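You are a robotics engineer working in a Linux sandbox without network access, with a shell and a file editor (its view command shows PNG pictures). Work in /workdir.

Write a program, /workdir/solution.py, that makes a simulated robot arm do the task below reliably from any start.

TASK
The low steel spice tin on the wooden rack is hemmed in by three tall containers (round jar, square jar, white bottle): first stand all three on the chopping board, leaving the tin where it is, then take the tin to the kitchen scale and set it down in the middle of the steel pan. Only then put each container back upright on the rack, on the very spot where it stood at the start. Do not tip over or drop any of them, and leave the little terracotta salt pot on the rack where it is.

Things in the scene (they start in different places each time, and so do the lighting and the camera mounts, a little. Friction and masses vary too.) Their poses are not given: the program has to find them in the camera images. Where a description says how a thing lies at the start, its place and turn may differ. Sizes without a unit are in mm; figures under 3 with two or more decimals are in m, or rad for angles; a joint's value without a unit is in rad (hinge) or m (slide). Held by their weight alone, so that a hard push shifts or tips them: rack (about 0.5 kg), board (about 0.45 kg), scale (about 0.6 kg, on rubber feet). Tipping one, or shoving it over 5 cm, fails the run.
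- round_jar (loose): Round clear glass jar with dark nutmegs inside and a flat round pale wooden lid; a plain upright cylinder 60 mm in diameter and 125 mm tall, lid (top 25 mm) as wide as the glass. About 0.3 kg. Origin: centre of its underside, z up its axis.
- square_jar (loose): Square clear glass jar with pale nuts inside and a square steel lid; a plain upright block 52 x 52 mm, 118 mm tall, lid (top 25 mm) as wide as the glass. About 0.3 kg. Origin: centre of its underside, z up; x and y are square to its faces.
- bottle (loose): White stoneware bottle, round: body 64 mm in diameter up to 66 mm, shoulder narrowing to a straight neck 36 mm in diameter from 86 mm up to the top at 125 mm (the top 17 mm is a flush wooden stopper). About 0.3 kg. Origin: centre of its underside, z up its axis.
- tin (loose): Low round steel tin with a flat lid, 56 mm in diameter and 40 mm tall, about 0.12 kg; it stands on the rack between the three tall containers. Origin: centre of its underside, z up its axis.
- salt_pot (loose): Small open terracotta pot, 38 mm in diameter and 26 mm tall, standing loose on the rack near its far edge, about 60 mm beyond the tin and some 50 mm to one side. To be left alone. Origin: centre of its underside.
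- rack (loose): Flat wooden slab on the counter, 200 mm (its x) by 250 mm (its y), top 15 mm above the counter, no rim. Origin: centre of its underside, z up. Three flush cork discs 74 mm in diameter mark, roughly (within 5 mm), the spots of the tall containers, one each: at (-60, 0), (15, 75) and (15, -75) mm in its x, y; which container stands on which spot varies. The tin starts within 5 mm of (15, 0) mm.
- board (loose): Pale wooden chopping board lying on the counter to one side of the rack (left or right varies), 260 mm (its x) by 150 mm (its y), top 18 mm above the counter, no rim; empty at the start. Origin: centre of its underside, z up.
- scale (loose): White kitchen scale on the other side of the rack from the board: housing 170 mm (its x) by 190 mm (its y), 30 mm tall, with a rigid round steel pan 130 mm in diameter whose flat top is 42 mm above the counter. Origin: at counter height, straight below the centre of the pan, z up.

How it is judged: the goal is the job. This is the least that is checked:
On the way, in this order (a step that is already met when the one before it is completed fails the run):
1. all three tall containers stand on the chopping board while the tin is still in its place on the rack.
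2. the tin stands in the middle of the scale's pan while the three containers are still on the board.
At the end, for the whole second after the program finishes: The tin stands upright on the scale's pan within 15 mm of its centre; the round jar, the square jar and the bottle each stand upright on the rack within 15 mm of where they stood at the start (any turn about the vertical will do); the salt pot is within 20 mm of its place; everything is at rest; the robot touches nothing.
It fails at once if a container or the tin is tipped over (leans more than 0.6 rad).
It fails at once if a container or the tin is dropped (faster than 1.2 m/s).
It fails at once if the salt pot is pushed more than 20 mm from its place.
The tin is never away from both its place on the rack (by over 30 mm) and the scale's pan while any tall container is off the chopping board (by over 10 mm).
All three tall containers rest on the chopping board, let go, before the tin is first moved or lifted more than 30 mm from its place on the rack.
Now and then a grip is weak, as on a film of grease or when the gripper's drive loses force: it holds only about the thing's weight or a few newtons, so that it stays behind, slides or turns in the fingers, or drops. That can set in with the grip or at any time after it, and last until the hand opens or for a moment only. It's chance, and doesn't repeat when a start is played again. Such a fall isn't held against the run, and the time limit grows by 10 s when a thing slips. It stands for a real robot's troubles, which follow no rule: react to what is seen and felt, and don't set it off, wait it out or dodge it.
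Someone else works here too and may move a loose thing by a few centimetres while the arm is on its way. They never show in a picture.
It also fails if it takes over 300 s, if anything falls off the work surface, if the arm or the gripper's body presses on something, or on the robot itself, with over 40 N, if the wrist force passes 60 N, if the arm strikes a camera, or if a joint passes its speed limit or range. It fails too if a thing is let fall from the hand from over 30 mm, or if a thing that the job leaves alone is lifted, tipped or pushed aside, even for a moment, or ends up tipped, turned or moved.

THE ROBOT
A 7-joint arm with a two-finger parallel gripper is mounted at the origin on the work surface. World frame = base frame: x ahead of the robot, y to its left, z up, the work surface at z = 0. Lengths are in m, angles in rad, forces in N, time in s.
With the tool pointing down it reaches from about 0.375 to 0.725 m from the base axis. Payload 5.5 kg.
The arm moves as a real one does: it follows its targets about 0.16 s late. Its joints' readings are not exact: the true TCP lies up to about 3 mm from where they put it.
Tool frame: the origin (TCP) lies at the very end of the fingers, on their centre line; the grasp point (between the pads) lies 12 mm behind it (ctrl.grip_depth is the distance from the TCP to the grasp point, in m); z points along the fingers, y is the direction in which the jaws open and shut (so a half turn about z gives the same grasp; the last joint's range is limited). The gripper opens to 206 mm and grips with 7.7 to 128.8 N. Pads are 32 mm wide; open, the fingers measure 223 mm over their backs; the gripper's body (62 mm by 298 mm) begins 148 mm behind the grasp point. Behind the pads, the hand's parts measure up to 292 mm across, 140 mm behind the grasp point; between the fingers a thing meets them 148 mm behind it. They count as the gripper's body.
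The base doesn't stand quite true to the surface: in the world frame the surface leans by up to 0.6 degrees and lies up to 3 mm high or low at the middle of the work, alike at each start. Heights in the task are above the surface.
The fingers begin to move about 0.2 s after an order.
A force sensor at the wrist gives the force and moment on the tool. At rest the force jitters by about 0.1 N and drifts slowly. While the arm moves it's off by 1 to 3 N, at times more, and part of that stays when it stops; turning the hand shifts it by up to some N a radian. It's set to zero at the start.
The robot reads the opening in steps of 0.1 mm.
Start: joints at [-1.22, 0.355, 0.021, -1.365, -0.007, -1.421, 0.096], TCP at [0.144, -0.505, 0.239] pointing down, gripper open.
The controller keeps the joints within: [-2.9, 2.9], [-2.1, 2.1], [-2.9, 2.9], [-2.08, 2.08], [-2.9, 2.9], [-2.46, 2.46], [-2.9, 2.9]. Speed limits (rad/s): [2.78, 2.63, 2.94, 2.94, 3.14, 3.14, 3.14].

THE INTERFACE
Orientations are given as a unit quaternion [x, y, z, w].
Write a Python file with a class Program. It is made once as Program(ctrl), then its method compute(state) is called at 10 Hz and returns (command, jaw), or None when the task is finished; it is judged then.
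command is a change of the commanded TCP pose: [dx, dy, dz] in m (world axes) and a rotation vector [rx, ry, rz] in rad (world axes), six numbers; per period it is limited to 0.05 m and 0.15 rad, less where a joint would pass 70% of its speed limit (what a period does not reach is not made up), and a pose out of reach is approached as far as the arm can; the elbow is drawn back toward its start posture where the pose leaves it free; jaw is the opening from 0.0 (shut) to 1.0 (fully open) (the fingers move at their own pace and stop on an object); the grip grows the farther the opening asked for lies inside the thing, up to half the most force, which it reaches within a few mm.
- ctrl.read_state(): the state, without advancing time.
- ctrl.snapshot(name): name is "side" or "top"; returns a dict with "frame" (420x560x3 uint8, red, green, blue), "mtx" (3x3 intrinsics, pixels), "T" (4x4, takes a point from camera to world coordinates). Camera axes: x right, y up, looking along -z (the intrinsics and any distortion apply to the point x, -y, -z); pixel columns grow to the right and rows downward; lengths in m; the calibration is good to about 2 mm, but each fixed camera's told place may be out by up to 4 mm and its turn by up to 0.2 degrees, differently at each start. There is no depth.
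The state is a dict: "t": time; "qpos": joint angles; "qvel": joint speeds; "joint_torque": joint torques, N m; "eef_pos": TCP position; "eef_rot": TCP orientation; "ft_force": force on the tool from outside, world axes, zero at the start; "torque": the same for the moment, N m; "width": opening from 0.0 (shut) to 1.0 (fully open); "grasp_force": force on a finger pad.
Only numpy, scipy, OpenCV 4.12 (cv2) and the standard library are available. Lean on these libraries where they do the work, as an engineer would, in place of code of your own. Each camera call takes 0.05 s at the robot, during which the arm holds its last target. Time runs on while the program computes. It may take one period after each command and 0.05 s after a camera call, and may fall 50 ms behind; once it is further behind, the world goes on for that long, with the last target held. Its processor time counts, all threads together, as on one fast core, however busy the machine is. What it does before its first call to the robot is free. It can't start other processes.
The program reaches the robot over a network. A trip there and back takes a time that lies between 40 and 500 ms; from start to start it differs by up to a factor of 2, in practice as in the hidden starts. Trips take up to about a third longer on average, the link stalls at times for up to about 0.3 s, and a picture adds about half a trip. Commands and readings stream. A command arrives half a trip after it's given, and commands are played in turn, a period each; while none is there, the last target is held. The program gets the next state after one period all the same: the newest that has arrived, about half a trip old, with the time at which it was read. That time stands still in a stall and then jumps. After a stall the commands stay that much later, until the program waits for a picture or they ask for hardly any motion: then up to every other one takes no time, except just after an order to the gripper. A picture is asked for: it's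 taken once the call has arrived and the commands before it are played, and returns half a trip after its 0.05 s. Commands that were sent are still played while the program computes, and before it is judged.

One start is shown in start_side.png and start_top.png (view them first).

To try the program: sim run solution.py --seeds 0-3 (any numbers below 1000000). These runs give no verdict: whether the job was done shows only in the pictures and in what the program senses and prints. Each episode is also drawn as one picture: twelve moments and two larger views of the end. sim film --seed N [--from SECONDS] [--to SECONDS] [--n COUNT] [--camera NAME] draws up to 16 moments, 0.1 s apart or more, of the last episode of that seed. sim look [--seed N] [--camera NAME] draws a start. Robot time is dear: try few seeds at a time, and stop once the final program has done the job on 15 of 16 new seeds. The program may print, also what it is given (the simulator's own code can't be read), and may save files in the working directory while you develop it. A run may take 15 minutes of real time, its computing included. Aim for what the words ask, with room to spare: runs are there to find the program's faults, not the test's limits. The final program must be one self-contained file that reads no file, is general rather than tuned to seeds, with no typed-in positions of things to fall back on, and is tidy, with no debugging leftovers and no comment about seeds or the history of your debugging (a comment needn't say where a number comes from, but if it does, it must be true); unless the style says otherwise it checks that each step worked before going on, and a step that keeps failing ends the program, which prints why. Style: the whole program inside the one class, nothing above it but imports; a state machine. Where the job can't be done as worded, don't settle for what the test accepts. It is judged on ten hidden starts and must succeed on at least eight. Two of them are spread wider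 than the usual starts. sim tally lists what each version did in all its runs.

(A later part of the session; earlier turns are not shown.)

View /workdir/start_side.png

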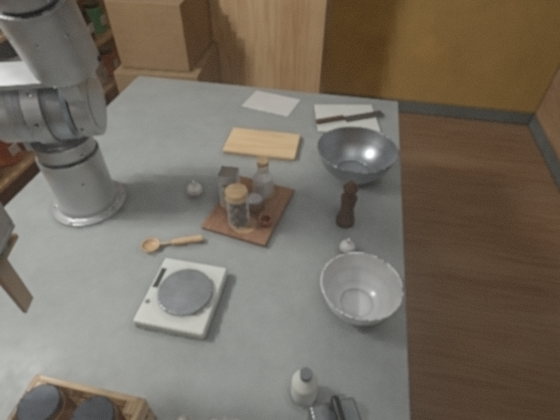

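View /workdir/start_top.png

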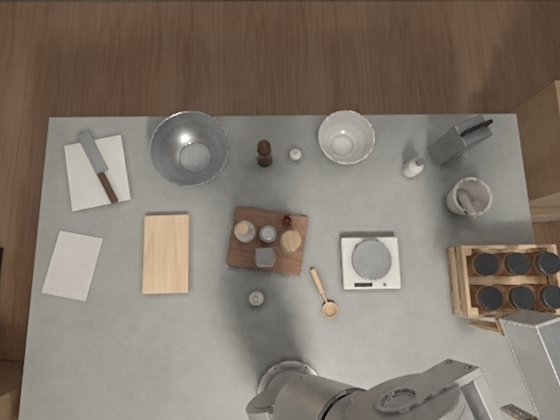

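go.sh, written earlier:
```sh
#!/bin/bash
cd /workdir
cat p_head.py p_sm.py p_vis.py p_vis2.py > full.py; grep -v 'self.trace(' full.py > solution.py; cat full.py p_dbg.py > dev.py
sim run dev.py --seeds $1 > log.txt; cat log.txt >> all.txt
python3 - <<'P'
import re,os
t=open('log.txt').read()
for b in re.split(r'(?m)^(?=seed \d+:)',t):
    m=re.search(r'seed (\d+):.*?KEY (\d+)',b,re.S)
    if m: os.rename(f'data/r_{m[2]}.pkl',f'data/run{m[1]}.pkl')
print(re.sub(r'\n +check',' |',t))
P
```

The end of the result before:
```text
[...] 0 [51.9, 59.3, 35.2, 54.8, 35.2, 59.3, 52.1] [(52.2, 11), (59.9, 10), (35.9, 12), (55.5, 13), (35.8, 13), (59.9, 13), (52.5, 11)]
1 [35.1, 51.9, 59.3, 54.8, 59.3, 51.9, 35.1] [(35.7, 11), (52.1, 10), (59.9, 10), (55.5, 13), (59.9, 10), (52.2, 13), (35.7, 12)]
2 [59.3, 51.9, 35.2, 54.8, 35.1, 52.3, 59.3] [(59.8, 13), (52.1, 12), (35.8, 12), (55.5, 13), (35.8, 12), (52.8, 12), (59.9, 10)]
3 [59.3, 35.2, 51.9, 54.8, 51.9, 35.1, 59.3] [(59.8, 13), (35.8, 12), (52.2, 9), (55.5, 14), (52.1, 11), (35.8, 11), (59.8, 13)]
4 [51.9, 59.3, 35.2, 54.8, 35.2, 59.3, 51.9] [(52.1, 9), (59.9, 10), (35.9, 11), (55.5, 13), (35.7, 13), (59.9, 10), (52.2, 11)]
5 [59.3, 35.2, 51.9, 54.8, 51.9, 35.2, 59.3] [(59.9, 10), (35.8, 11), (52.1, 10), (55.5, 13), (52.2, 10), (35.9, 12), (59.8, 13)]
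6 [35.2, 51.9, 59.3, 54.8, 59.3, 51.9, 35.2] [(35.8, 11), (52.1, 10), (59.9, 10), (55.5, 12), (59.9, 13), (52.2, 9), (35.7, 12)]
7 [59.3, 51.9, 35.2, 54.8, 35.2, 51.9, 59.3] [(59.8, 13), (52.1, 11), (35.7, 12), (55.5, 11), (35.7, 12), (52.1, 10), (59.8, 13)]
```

```bash
cd /workdir; python3 - <<'E'
from ed import *
sub('p_head.py','''    # Width between the pads, and height of the fingertips above the thing's underside.
    GRIPS = {"round_jar": (0.060, 0.088), "square_jar": (0.052, 0.082),
             "bottle": (0.036, 0.091), "tin": (0.056, 0.015)}
''','''    GRIP_WIDTH = {"round_jar": 0.060, "square_jar": 0.052, "bottle": 0.036, "tin": 0.056}
    # Height of the fingertips above the gripped thing's underside.
    TIP_HEIGHT = {"round_jar": 0.088, "square_jar": 0.082, "bottle": 0.091, "tin": 0.015}
    # How much the read opening grows between a full grip and a light one.
    SPRING_BACK = {"round_jar": 0.0005, "square_jar": 0.00015, "bottle": 0.00055, "tin": 0.0007}
    # Grey things match bare counter in part, so they need a higher score to count as found.
    MIN_SCORE = {"round_jar": 0.34, "square_jar": 0.46, "bottle": 0.32, "tin": 0.47,
                 "salt_pot": -1.0, "rack": 0.35, "board": 0.35, "scale": 0.5}
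''','''    TIME_FOR_TOUCH_UPS = 255.0
''','''    TIME_LIMIT = 300.0
    TIME_PER_MOVE = 28.0
''','''    MIN_SCORE = 0.4
''','',"TOLERANCE = 0.007","TOLERANCE = 0.008","[0.30, 0.0, 0.22, 0.0]","[0.28, 0.0, 0.23, 0.0]",
"    LIGHT_GRIP = 10.0 ","    FIRM_GRIP = 55.0            # a sound full grip reads more than this\n    LIGHT_GRIP = 10.0 ",
"        self.homes = {}\n","        self.start_poses = {}\n")
import re
t=open('p_sm.py').read()
t=re.sub(r'self\.GRIPS\[(name|self\.job\["name"\])\]\[0\]',r'self.GRIP_WIDTH[\1]',t).replace('self.GRIPS[name][1]','self.TIP_HEIGHT[name]').replace('width, tip = self.GRIPS[name]','width, tip = self.GRIP_WIDTH[name], self.TIP_HEIGHT[name]')
t=t.replace('self.homes = {name: self.poses[name].copy() for name in self.CONTAINERS}','self.start_poses = dict(self.poses)').replace('self.homes[n]','self.home(n)').replace('self.homes[name]','self.home(name)')
open('p_sm.py','w').write(t)
sub('p_sm.py','''        yield from self.hold(2.0, lambda: self.sensed["grasp_force"] > 50)
        if self.hand_empty() or abs(self.hand_width() - width) > 0.004:
''','''        firm = yield from self.hold(2.0, lambda: not self.grip_weak())
        if not firm or abs(self.hand_width() - width) > 0.004:
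''','''    def force_guard(''','''    def grip_weak(self):
        return self.sensed["grasp_force"] < self.FIRM_GRIP

    def force_guard(''','''"support": support, "grasp": grasp}''','''"support": support, "grasp": grasp, "release": self.opening,
                    "slipping": False}''','''    def gap_round(''','''    def home(self, name):
        """Where a container stood at the start; the spot goes with the rack if that is moved."""
        pose, old, new = self.start_poses[name], self.start_poses["rack"], self.poses["rack"]
        if np.linalg.norm(new[:2] - old[:2]) < 0.010:
            return pose
        turned = new[3] - old[3]
        return np.r_[new[:2] + self.turn(pose[:2] - old[:2], turned), pose[2], pose[3] + turned]

    def gap_round(''','''        for other in self.MOVABLES + ("salt_pot",):
            if other != name and self.poses[other][2] + self.height(other) > above:
''','''        for other, pose in self.poses.items():
            if other != name and pose[2] + self.height(other) > above:
''',"self.home(n)[:2], 0) >","self.home(n)[:2], 0.02) >",
'''                name, pose[:2] + self.turn(fingers, yaw), pose[2] + tip - 0.01).min()''','''                name, pose[:2] + self.turn(fingers, yaw), pose[2] + tip - 0.008).min()''',
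'''        if "left_at" in self.job:
''','''        if "left_at" in self.job and self.job["name"] in self.CONTAINERS and not self.job["slipping"]:
''','''        fussy = self.sensed["t"] < self.TIME_FOR_TOUCH_UPS and self.tries.get((name, support), 0) < 3
''','''        moves_left = 1 + sum(self.distance_to("rack", self.poses[n][:2]) > 0 for n in self.CONTAINERS)
        fussy = (self.sensed["t"] + (moves_left + 1) * self.TIME_PER_MOVE < self.TIME_LIMIT
                 and self.tries.get((name, support), 0) < 3 and not (name == "tin" and self.weighed))
''',"else 1.6)","else 1.5)")
method('p_sm.py','lift','''
    def lift(self):
        """Plans the transfer and raises the thing; with a weak grip it is not taken any farther."""
        name, grasp = self.job["name"], self.job["grasp"]
        plan = self.plan_transfer()
        raised = np.r_[grasp[:2], plan["route"][0][2], grasp[3]]
        if (yield from self.follow([raised], 0.10, self.grip_weak)):
            yield from self.hold(3.0, lambda: self.arrived() or self.grip_weak())
        if not self.grip_weak():
            self.job.update(plan)
            return self.carry()
        self.say(f"the grip on the {name} is weak")
        yield from self.hold(2.0, self.arrived)
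        self.job.update(place=grasp, slipping=True)
        return self.release() if self.hand_empty() else self.set_down()
''')
method('p_sm.py','carry','''
    def carry(self):
        """Takes the thing to just above its destination and makes sure that this is still there."""
        name, bumped = self.job["name"], self.force_guard(12.0)

        def trouble():
            self.job["slipping"] |= self.grip_weak()
            return self.hand_empty() or bumped()

        arrived = yield from self.go(self.job["route"], 0.20, trouble)
        if not arrived and not self.hand_empty():
            self.say(f"the {name} was held up on the way")
            high = [np.r_[p[:2], self.TIP_HEIGHT[name] + self.HIGH_CARRY_Z, p[3]]
                    for p in (self.target, self.job["place"])]
            yield from self.go(high[:1], 0.12, self.hand_empty)
            arrived = yield from self.go([high[1], self.job["route"][-1]], 0.12, trouble)
        if self.hand_empty():
            self.say(f"the {name} slipped out on the way")
            return self.release()
        if not arrived:
            return self.give_up(f"the way for the {name} is blocked")
        self.poses[name] = self.target - np.r_[self.hand_shift, self.TIP_HEIGHT[name], 0]
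        around = [n for n in self.MOVABLES if n != name] + [self.job["support"]]
        if self.notice_moves(self.poses[name][:2], around):
            self.job["detours"] = self.job.get("detours", 0) + 1
            if self.job["detours"] > self.MAX_TRIES:
                return self.give_up(f"the place for the {name} keeps moving")
            self.job.update(self.plan_transfer())
            return self.carry()
        return self.set_down()
''')
method('p_sm.py','set_down','''
    def set_down(self):
        """Lowers the thing, the last part with a light grip, until the wrist feels its support."""
        name, place = self.job["name"], self.job["place"]
        hanging = self.sensed["ft_force"][2]
        overlap = self.height(name) - self.TIP_HEIGHT[name]

        def pressing(force=4.0):
            return self.sensed["ft_force"][2] - hanging > force or self.hand_empty()

        def lower_to(height):
            z = min(self.target[2], place[2] + height)
            return self.follow([np.r_[place[:2], z, place[3]]], 0.06, lambda: pressing(8.0))

        self.job["slipping"] |= self.grip_weak()
        if self.job["slipping"]:
            # Had it just dropped out, the fingertips would meet its lid at this height.
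            yield from lower_to(overlap + 0.004)
            yield from self.creep_down(place[2] + overlap - 0.004, 0.002, pressing)
        yield from lower_to(overlap - 0.004)
        if self.hand_empty():
            self.say(f"the {name} slipped out")
            yield from self.follow([np.r_[place[:2], place[2] + overlap + 0.01, place[3]]], 0.2)
            return self.release()
        self.opening = (self.hand_width() - self.LIGHT_GRIP / self.GRIP_STIFFNESS
                        + (0 if self.grip_weak() else self.SPRING_BACK[name]))
        yield from self.hold(0.2)
        yield from lower_to(0.005)
        yield from self.creep_down(place[2] - 0.007, 0.003, pressing)
        if not (yield from self.hold(1.0, pressing)):
            self.say(f"no firm touch felt under the {name}")
        self.job["left_at"] = self.hand_pose()
        return self.release()
''')
method('p_sm.py','release','''
    def release(self):
        """Opens the jaws and waits until they have let go."""
        self.opening = self.job["release"]
        if not (yield from self.hold(3.0, lambda: self.hand_width() > self.opening - 0.006)):
            return self.give_up("the gripper does not open")
        return self.look()
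''')
method('p_sm.py','follow','''
    def follow(self, waypoints, speed, stop=lambda: False):
        """Streams a smooth motion through the waypoints; returns False if it was stopped."""
        path = np.vstack([self.target, *waypoints])
        steps = np.diff(path, axis=0)
        lengths = np.maximum(np.linalg.norm(steps[:, :3], axis=1),
                             np.abs(steps[:, 3]) * speed / self.TURN_SPEED)
        along = np.r_[0, np.cumsum(lengths)]
        duration = np.pi * max(along[-1] / speed / 2, np.sqrt(along[-1] / self.ACCELERATION / 2))
        count = int(np.ceil(duration / self.PERIOD))
        for k in range(1, count + 1):
            if stop():
                return False
            done = along[-1] * (1 - np.cos(np.pi * k / count)) / 2
            yield self.command(np.array([np.interp(done, along, column) for column in path.T]))
        return True

    def creep_down(self, z, speed, stop):
        while self.target[2] > z and not stop():
            yield self.command(self.target - [0, 0, speed * self.PERIOD, 0])

    def arrived(self):
        return np.linalg.norm(self.sensed["eef_pos"] - self.target[:3]) < 0.003
''')
method('p_sm.py','go','''
    def go(self, waypoints, speed, stop):
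        """Follows the waypoints and waits for the arm; if it is held up, targets where that was."""
        if (yield from self.follow(waypoints, speed, stop)):
            yield from self.hold(3.0, lambda: self.arrived() or stop())
            if self.arrived() and not stop():
                return True
        if not self.hand_empty():
            yield from self.follow([self.hand_pose()], 0.4)
        return False
''')
sub('p_head.py',"    TOLERANCE =","    HIGH_CARRY_Z = 0.16         # the same, where it has to pass over the containers\n    ACCELERATION = 0.7\n    TURN_SPEED = 1.3\n    TOLERANCE =")
sub('p_sm.py','"""Adds the destination and the route to the job."""','"""The held thing\'s route, the hand\'s pose at its end, and the opening to let go with."""',
'''        self.job.update(route=np.column_stack([route, yaws]), release=opening,
                        place=np.r_[goal[:2] + self.hand_shift, goal[2] + tip, yaw])
''','''        return {"route": np.column_stack([route, yaws]), "release": opening,
                "place": np.r_[goal[:2] + self.hand_shift, goal[2] + tip, yaw]}
''','''        pixels = self.project(self.top, self.at_height(cells, 0.04)).astype(np.float32)
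        to_clutter = cv2.remap(self.clutter_distance(), pixels[None], None, cv2.INTER_LINEAR)[0]
''','','''                + 3 * (self.gap_round(name, cells, 0) < 0.005)
                + 5 * np.maximum(1 - to_clutter / 0.06, 0)
''','''                + 10 * (self.gap_round(name, cells, 0.045) < 0.005)
                + 10 * (self.distance_to("salt_pot", cells) < 0.04)
                + 1000 * self.outside_lanes(cells)
''','''    def plan_route(''','''    def outside_lanes(self, points):
        """How far the points stray from the supports and the straight lanes between them."""
        distances = [self.distance_to(support, points) + 0.035 for support in self.SUPPORTS]
        relative = points - self.poses["rack"][:2]
        for support in ("board", "scale"):
            lane = self.poses[support][:2] - self.poses["rack"][:2]
            share = np.clip(relative @ lane / (lane @ lane), 0, 1)
            distances.append(np.linalg.norm(relative - share[:, None] * lane, axis=1) - 0.035)
        return np.maximum(np.min(distances, 0), 0)

    def plan_route(''','''        cost = 0.1 * np.abs(local[:, 1]) + 3 * np.abs(radius - np.clip(radius, 0.385, 0.735))
''','''        from_rack = np.linalg.norm(spots - self.poses["rack"][:2], axis=1)
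        cost = (0.5 * np.maximum(self.distance_to("board", spots) + 0.058, 0) + 0.02 * from_rack
                + 3 * np.abs(radius - np.clip(radius, 0.385, 0.735)))
''','''        chosen = spots[list(np.unravel_index(total.argmin(), total.shape))]
        farthest = np.linalg.norm(chosen - self.poses["rack"][:2], axis=1).argmax()
        return np.r_[chosen[farthest], self''','''        farthest = max(np.unravel_index(total.argmin(), total.shape), key=lambda k: from_rack[k])
        return np.r_[spots[farthest], self''')
method('p_vis2.py','clutter_distance','@@'); sub('p_vis2.py','@@\n\n','')
method('p_vis2.py','locate','''
    def locate(self, name, spots, others, expected=None):
        """Finds a thing standing at one of the xy spots, clear of the others: (pose, score)."""
        hemmed_in = name not in self.CONTAINERS and any(
            self.distance_to(n, spots.mean(0)) < 0.13 for n in self.CONTAINERS)
        views = [self.top["foreground"]] + ([] if hemmed_in else [self.side["foreground"]])
        for other in others:
            spots = spots[self.distance_to(other, spots) > 0.015]
        pose, _ = self.search(views, name, np.column_stack([spots, self.level(spots)]))
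        pose, score = self.refine(views, name, pose)
        if expected is not None:
            near, near_score = self.refine(
                views, name, np.r_[expected[:2], self.level(expected[:2]), expected[3]])
            if near_score + 0.06 > score:
                same = np.linalg.norm(near[:2] - pose[:2]) < 0.015 and score > near_score
                return pose if same else near, near_score + 0.06
        return pose, score
''')
sub('p_vis2.py','''            if name == handled and "left_at" in self.job:
                centres = [self.job["left_at"][:2]]
            elif name == handled and "route" in self.job:
                centres += list(self.job["route"][::-8, :2])
            pose, score = max((self.locate(name, c + self.grid(0.08, 0.08, 0.004), order[:k])
                               for c in centres), key=lambda found: found[1])
            if name != "salt_pot" and score < self.MIN_SCORE:
''','''            if name == handled and "route" in self.job and "left_at" not in self.job:
                centres += list(self.job["route"][::-10, :2])
            pose, score = max((self.locate(name, c + around, order[:k], self.poses[name])
                               for c in centres), key=lambda found: found[1])
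            if score < self.MIN_SCORE:
''','''        for k, name in enumerate(order):
''','''        around = self.grid(0.08, 0.08, 0.004)
        for k, name in enumerate(order):
''','(0 if name == "salt_pot" else self.MIN_SCORE)','self.MIN_SCORE')
t=open('p_vis2.py').read().replace('self.MIN_SCORE:','self.MIN_SCORE[name]:'); open('p_vis2.py','w').write(t)
sub('p_vis.py','''        return np.max([(self.distance_to(s, points) < 0) * self.height(s) for s in self.SUPPORTS], 0)
''','''        return np.max([(self.distance_to(support, points, k) < 0) * band[3]
                       for support in self.SUPPORTS for k, band in enumerate(self.SHAPES[support])], 0)
''',"def distance_to(self, name, points):","def distance_to(self, name, points, band=0):","self.poses[name], self.SHAPES[name][0][0]","self.poses[name], self.SHAPES[name][band][0]")
sub('p_dbg.py',"*s.homes.items()","*[(n,s.start_poses[n]) for n in s.CONTAINERS]","'homes'","'start_poses'","<45","<55","def trace(s,t): print(t)","def trace(s,t): s.dump(('tr',t))")
E
time ./go.sh 7-14 | grep -v drawn; python3 routes.py 7 8 9 10 11 12 13 14
```

View /workdir/pics/a.png

```text
seed 7: ran (154.24 s, 2.67 s of it while the program computed)
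  peaks (forces smoothed over 0.04 s; joint_speed as a share of its limit): {'wrist_N': 27.99, 'joint_speed': 0.36}
  printed:
    KEY 3777871
    [  2.9 s] round_jar to the board
      look squ 0.82 bot 0.72 rou 0.68 tin 1.11 sal 0.53 | moved {} | err [-2.5 -1.5] dz -0.1 hs [-1.   2.2]
    [ 25.1 s] square_jar to the board
      look rou 0.80 bot 0.73 squ 0.64 tin 1.12 sal 0.53 | moved {'rack': [4.0, -1.0]} | err [ 1.5 -1.5] dz -0.8 hs [0.9 2.8]
    [ 46.4 s] bottle to the board
      look rou 0.81 squ 0.66 bot 0.61 tin 0.88 sal 0.47 | moved {} | err [-0.5 -1. ] dz -0.8 hs [0.6 3.8]
    [ 69.0 s] tin to the scale
      look rou 0.81 squ 0.66 bot 0.61 tin 0.66 sal 0.47 | moved {} | err [0.5 1.5] dz 2.5 hs [0.6 3.8]
    [ 89.0 s] bottle to the rack
      look rou 0.80 squ 0.64 bot 0.71 tin 0.66 sal 0.54 | moved {} | err [1. 1.] dz 1.6 hs [0.6 3.8]
    [110.9 s] square_jar to the rack
      look rou 0.67 bot 0.70 squ 0.80 tin 0.66 sal 0.52 | moved {} | err [1.5 0. ] dz 1.7 hs [0.8 3.6]
    [132.0 s] round_jar to the rack
      look squ 0.74 bot 0.67 rou 0.86 tin 0.66 sal 0.40 | moved {} | err [ 1.  -0.5] dz 1.0 hs [0.3 3.5]
    [152.5 s] done: the tin is on the pan and the containers are back on their spots
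      FINAL [1.1 1.5 1.8 2.1] ss [-2.5  5.5]
seed 8: ran (164.87 s, 2.61 s of it while the program computed)
  peaks (forces smoothed over 0.04 s; joint_speed as a share of its limit): {'wrist_N': 36.57, 'joint_speed': 0.28}; upsets: ['board was moved 16 mm at 15.2 s']
  printed:
    KEY 4114912
    [  3.3 s] square_jar to the board
    [ 17.2 s] the board seems to have moved by 17 mm
      look rou 0.81 bot 0.81 squ 0.62 tin 1.14 sal 0.54 | moved {} | err [-1. -2.] dz 1.4 hs [-1.  -0.8]
    [ 29.1 s] round_jar to the board
      look squ 0.63 bot 0.79 rou 0.62 tin 1.15 sal 0.53 | moved {} | err [ 0.5 -1. ] dz 1.8 hs [-0.9  0.6]
    [ 50.9 s] bottle to the board
      look rou 0.64 squ 0.62 bot 0.64 tin 0.94 sal 0.49 | moved {'salt_pot': [9.0, 1.0]} | err [ 2.  -2.5] dz 1.6 hs [-0.9  0.9]
    [ 72.8 s] tin to the scale
      look rou 0.64 squ 0.63 bot 0.64 tin 0.60 sal 0.51 | moved {'tin': [-4.0, -3.0]} | err [-4. -3.] dz -0.1 hs [0.6 1.1]
    [ 95.3 s] bottle to the rack
      look rou 0.64 squ 0.63 bot 0.81 tin 0.60 sal 0.55 | moved {} | err [-2.5 -2.5] dz -0.9 hs [0.6 1.1]
    [118.4 s] round_jar to the rack
      look squ 0.62 bot 0.83 rou 0.82 tin 0.61 sal 0.54 | moved {} | err [-1. -2.] dz -1.0 hs [0.8 1.5]
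    [140.8 s] square_jar to the rack
      look rou 0.82 bot 0.83 squ 0.76 tin 0.60 sal 0.53 | moved {} | err [-0.  -2.5] dz -0.8 hs [0.9 1.8]
    [163.0 s] done: the tin is on the pan and the containers are back on their spots
      FINAL [2.2 2.5 3.5 5. ] ss [-2.5 -2. ]
seed 9: ran (158.82 s, 2.56 s of it while the program computed)
  peaks (forces smoothed over 0.04 s; joint_speed as a share of its limit): {'wrist_N': 36.51, 'joint_speed': 0.33}; upsets: ['board was moved 22 mm at 14.8 s']
  printed:
    KEY 3886338
    [  2.9 s] bottle to the board
    [ 16.6 s] the board seems to have moved by 24 mm
      look rou 0.78 squ 0.82 bot 0.46 tin 1.09 sal 0.59 | moved {'rack': [0.0, -6.0]} | err [0.  0.5] dz 2.0 hs [-3.8  1.2]
    [ 27.3 s] round_jar to the board
      look squ 0.80 bot 0.47 rou 0.53 tin 1.08 sal 0.58 | moved {'rack': [-0.0, 5.0]} | err [0.  3.5] dz 2.2 hs [-3.8  0.4]
    [ 46.7 s] square_jar to the board
      look rou 0.54 bot 0.47 squ 0.62 tin 0.94 sal 0.43 | moved {'rack': [0.0, -5.0], 'square_jar': [4.0, -1.0]} | err [ 4. -1.] dz 2.2 hs [-1.3 -1.6]
    [ 68.3 s] tin to the scale
      look rou 0.53 squ 0.62 bot 0.47 tin 0.74 sal 0.47 | moved {'rack': [-2.0, 6.0]} | err [0.5 0. ] dz -0.1 hs [-1.8 -1.3]
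    [ 89.4 s] square_jar to the rack
      look rou 0.54 bot 0.47 squ 0.78 tin 0.74 sal 0.58 | moved {} | err [ 0. -3.] dz -1.5 hs [-1.8 -1.3]
    [112.5 s] round_jar to the rack
      look squ 0.79 bot 0.46 rou 0.77 tin 0.73 sal 0.59 | moved {} | err [0. 1.] dz -1.3 hs [-3.9 -1.1]
    [134.6 s] bottle to the rack
      look rou 0.77 squ 0.79 bot 0.66 tin 0.73 sal 0.51 | moved {} | err [-1.  -1.5] dz -1.4 hs [-4.6 -1.3]
    [157.0 s] done: the tin is on the pan and the containers are back on their spots
      FINAL [0.7 3.  1.8 1. ] ss [-9.5  3. ]
seed 10: ran (166.14 s, 2.59 s of it while the program computed)
  peaks (forces smoothed over 0.04 s; joint_speed as a share of its limit): {'wrist_N': 33.89, 'joint_speed': 0.34}
  printed:
    KEY 4162146
    [  3.0 s] round_jar to the board
      look squ 0.69 bot 0.66 rou 0.73 tin 1.07 sal 0.38 | moved {} | err [-3.  -0.5] dz 0.2 hs [-0.8  3.2]
    [ 26.3 s] bottle to the board
      look rou 0.74 squ 0.69 bot 0.52 tin 1.06 sal 0.45 | moved {} | err [-1.  1.] dz -0.5 hs [1.5 3.9]
    [ 49.3 s] square_jar to the board
      look rou 0.73 bot 0.52 squ 0.66 tin 0.88 sal 0.36 | moved {} | err [-1. -2.] dz -1.1 hs [1.9 2.6]
    [ 73.7 s] tin to the scale
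      look rou 0.72 squ 0.65 bot 0.52 tin 0.63 sal 0.40 | moved {} | err [ 2.5 -0. ] dz 1.8 hs [1.6 3.2]
    [ 95.9 s] square_jar to the rack
      look rou 0.72 bot 0.51 squ 0.66 tin 0.63 sal 0.47 | moved {} | err [ 3. -0.] dz 1.3 hs [1.6 3.2]
    [118.9 s] bottle to the rack
      look rou 0.71 squ 0.67 bot 0.64 tin 0.63 sal 0.42 | moved {} | err [1. 0.] dz 1.2 hs [1.5 3. ]
    [141.8 s] round_jar to the rack
      look squ 0.67 bot 0.59 rou 0.86 tin 0.63 sal 0.15 | moved {} | err [1.5 0. ] dz 0.6 hs [1.6 2.9]
    [164.2 s] done: the tin is on the pan and the containers are back on their spots
      FINAL [1.5 3.  1.1 2.1] ss [-2.  8.]
seed 11: ran (173.76 s, 2.69 s of it while the program computed)
  peaks (forces smoothed over 0.04 s; joint_speed as a share of its limit): {'wrist_N': 28.26, 'joint_speed': 0.39}
  printed:
    KEY 3876115
    [  2.6 s] round_jar to the board
      look squ 0.66 bot 0.84 rou 0.60 tin 1.08 sal 0.44 | moved {} | err [-2.   1.5] dz 1.9 hs [1.2 1.6]
    [ 25.1 s] square_jar to the board
      look rou 0.63 bot 0.84 squ 0.57 tin 1.12 sal 0.43 | moved {'square_jar': [-5.0, 1.0]} | err [-5.5  0.5] dz 2.1 hs [ 1.2 -0.1]
    [ 45.2 s] bottle to the board
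      look rou 0.63 squ 0.56 bot 0.62 tin 0.92 sal 0.38 | moved {} | err [-0. -2.] dz 1.9 hs [ 1.1 -0.3]
    [ 66.2 s] tin to the scale
      look rou 0.66 squ 0.57 bot 0.60 tin 0.61 sal 0.38 | moved {'tin': [-4.0, -5.0]} | err [-4.5 -5. ] dz -0.1 hs [2.3 0.1]
    [ 87.2 s] tin to the scale
      look rou 0.66 squ 0.57 bot 0.60 tin 0.61 sal 0.38 | moved {} | err [ 0.5 -3.5] dz 0.1 hs [2.3 0.1]
    [105.7 s] bottle to the rack
      look rou 0.64 squ 0.57 bot 0.85 tin 0.61 sal 0.46 | moved {} | err [ 0. -2.] dz -1.1 hs [2.3 0.1]
    [127.9 s] square_jar to the rack
      look rou 0.62 bot 0.86 squ 0.68 tin 0.60 sal 0.46 | moved {} | err [-1. -3.] dz -1.0 hs [3.7 0.3]
    [150.1 s] round_jar to the rack
      look squ 0.68 bot 0.86 rou 0.93 tin 0.61 sal 0.46 | moved {} | err [ 2.5 -2. ] dz -1.2 hs [4.5 0.1]
    [172.0 s] done: the tin is on the pan and the containers are back on their spots
      FINAL [3.2 3.2 2.5 3.6] ss [3. 4.]
seed 12: ran (167.77 s, 2.6 s of it while the program computed)
  peaks (forces smoothed over 0.04 s; joint_speed as a share of its limit): {'wrist_N': 36.86, 'joint_speed': 0.37}
  printed:
    KEY 4001310
    [  3.3 s] bottle to the board
      look rou 0.80 squ 0.74 bot 0.56 tin 1.13 sal 0.50 | moved {} | err [-1.5  0.5] dz -0.3 hs [-3.   0.4]
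    [ 26.8 s] round_jar to the board
      look squ 0.74 bot 0.56 rou 0.54 tin 1.15 sal 0.48 | moved {} | err [-0.  1.] dz -0.9 hs [-1.7  0.9]
    [ 50.6 s] square_jar to the board
      look rou 0.54 bot 0.59 squ 0.65 tin 0.91 sal 0.44 | moved {} | err [-1. -2.] dz -0.6 hs [-1.4 -0.3]
    [ 74.7 s] tin to the scale
      look rou 0.54 squ 0.65 bot 0.59 tin 0.66 sal 0.42 | moved {} | err [0.5 0. ] dz 1.7 hs [-1.5  0.5]
    [ 97.0 s] square_jar to the rack
      look rou 0.54 bot 0.56 squ 0.77 tin 0.66 sal 0.48 | moved {} | err [ 3.  -2.5] dz 1.4 hs [-1.5  0.5]
    [120.4 s] round_jar to the rack
      look squ 0.77 bot 0.56 rou 0.81 tin 0.66 sal 0.49 | moved {} | err [0. 0.] dz 1.9 hs [-1.6  1. ]
    [143.2 s] bottle to the rack
      look rou 0.81 squ 0.78 bot 0.83 tin 0.67 sal 0.49 | moved {} | err [0.5 0.5] dz 1.2 hs [-1.5  0.9]
    [165.9 s] done: the tin is on the pan and the containers are back on their spots
      FINAL [0.5 3.9 0.7 1. ] ss [-7.5  1. ]
seed 13: ran (158.2 s, 2.52 s of it while the program computed)
  peaks (forces smoothed over 0.04 s; joint_speed as a share of its limit): {'wrist_N': 28.4, 'joint_speed': 0.33}; upsets: ['board was moved 32 mm at 4.7 s']
  printed:
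    KEY 4138556
    [  2.8 s] bottle to the board
    [ 15.7 s] the board seems to have moved by 31 mm
      look rou 0.81 squ 0.82 bot 0.60 tin 1.14 sal 0.36 | moved {} | err [-1. -1.] dz -0.5 hs [-3.2  1.8]
    [ 27.2 s] round_jar to the board
      look squ 0.82 bot 0.62 rou 0.63 tin 1.14 sal 0.35 | moved {} | err [-2.5  1.5] dz -0.5 hs [-2.2  2.1]
    [ 48.7 s] square_jar to the board
      look rou 0.63 bot 0.63 squ 0.70 tin 0.97 sal 0.42 | moved {} | err [-1.5 -1. ] dz -0.9 hs [-1.9  0.9]
    [ 72.4 s] tin to the scale
      look rou 0.63 squ 0.69 bot 0.63 tin 0.63 sal 0.44 | moved {'tin': [3.0, 4.0]} | err [2.5 3.5] dz 2.5 hs [-2.   1.3]
    [ 92.9 s] square_jar to the rack
      look rou 0.63 bot 0.62 squ 0.81 tin 0.63 sal 0.37 | moved {'tin': [-1.0, -14.0]} | err [2.  1.5] dz 1.7 hs [-2.   1.3]
    [114.7 s] round_jar to the rack
      look squ 0.81 bot 0.60 rou 0.81 tin 0.63 sal 0.36 | moved {} | err [2.5 1.5] dz 1.3 hs [-1.7  0.6]
    [135.6 s] bottle to the rack
      look rou 0.78 squ 0.82 bot 0.81 tin 0.63 sal 0.31 | moved {} | err [2. 0.] dz 1.1 hs [-1.5  0. ]
    [156.4 s] done: the tin is on the pan and the containers are back on their spots
      FINAL [ 2.2  2.5  2.  10.2] ss [-8.   4.5]
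seed 14: ran (167.19 s, 2.49 s of it while the program computed)
  peaks (forces smoothed over 0.04 s; joint_speed as a share of its limit): {'wrist_N': 27.03, 'joint_speed': 0.28}
  printed:
    KEY 4109517
    [  3.0 s] square_jar to the board
      look rou 0.77 bot 0.68 squ 0.67 tin 1.12 sal 0.53 | moved {} | err [-0.   0.5] dz 2.1 hs [-0.2 -1.8]
    [ 26.5 s] bottle to the board
      look rou 0.79 squ 0.66 bot 0.66 tin 1.12 sal 0.53 | moved {} | err [-0.5 -0.5] dz 2.1 hs [-0.1 -2.6]
    [ 48.9 s] round_jar to the board
      look squ 0.67 bot 0.66 rou 0.58 tin 0.84 sal 0.57 | moved {} | err [ 0.5 -0.5] dz 2.0 hs [-0.1 -2.9]
    [ 71.6 s] tin to the scale
      look rou 0.58 squ 0.67 bot 0.66 tin 0.72 sal 0.57 | moved {} | err [ 2. -3.] dz -0.3 hs [-0.1 -2.9]
    [ 94.5 s] round_jar to the rack
      look squ 0.66 bot 0.66 rou 0.79 tin 0.72 sal 0.52 | moved {} | err [ 0.  -1.5] dz -1.2 hs [-0.1 -2.9]
    [118.6 s] bottle to the rack
      look rou 0.75 squ 0.66 bot 0.68 tin 0.72 sal 0.50 | moved {} | err [-1.5 -1.5] dz -1.3 hs [-0.2 -2.6]
    [142.2 s] square_jar to the rack
      look rou 0.77 bot 0.69 squ 0.77 tin 0.72 sal 0.52 | moved {} | err [ 0.5 -2.5] dz -1.0 hs [ 1.5 -2.4]
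    [165.4 s] done: the tin is on the pan and the containers are back on their spots
      FINAL [2.  2.5 2.1 3.6] ss [-0.5 -4.5]
8 run


real	3m46.083s
user	0m0.054s
sys	0m0.011s
```

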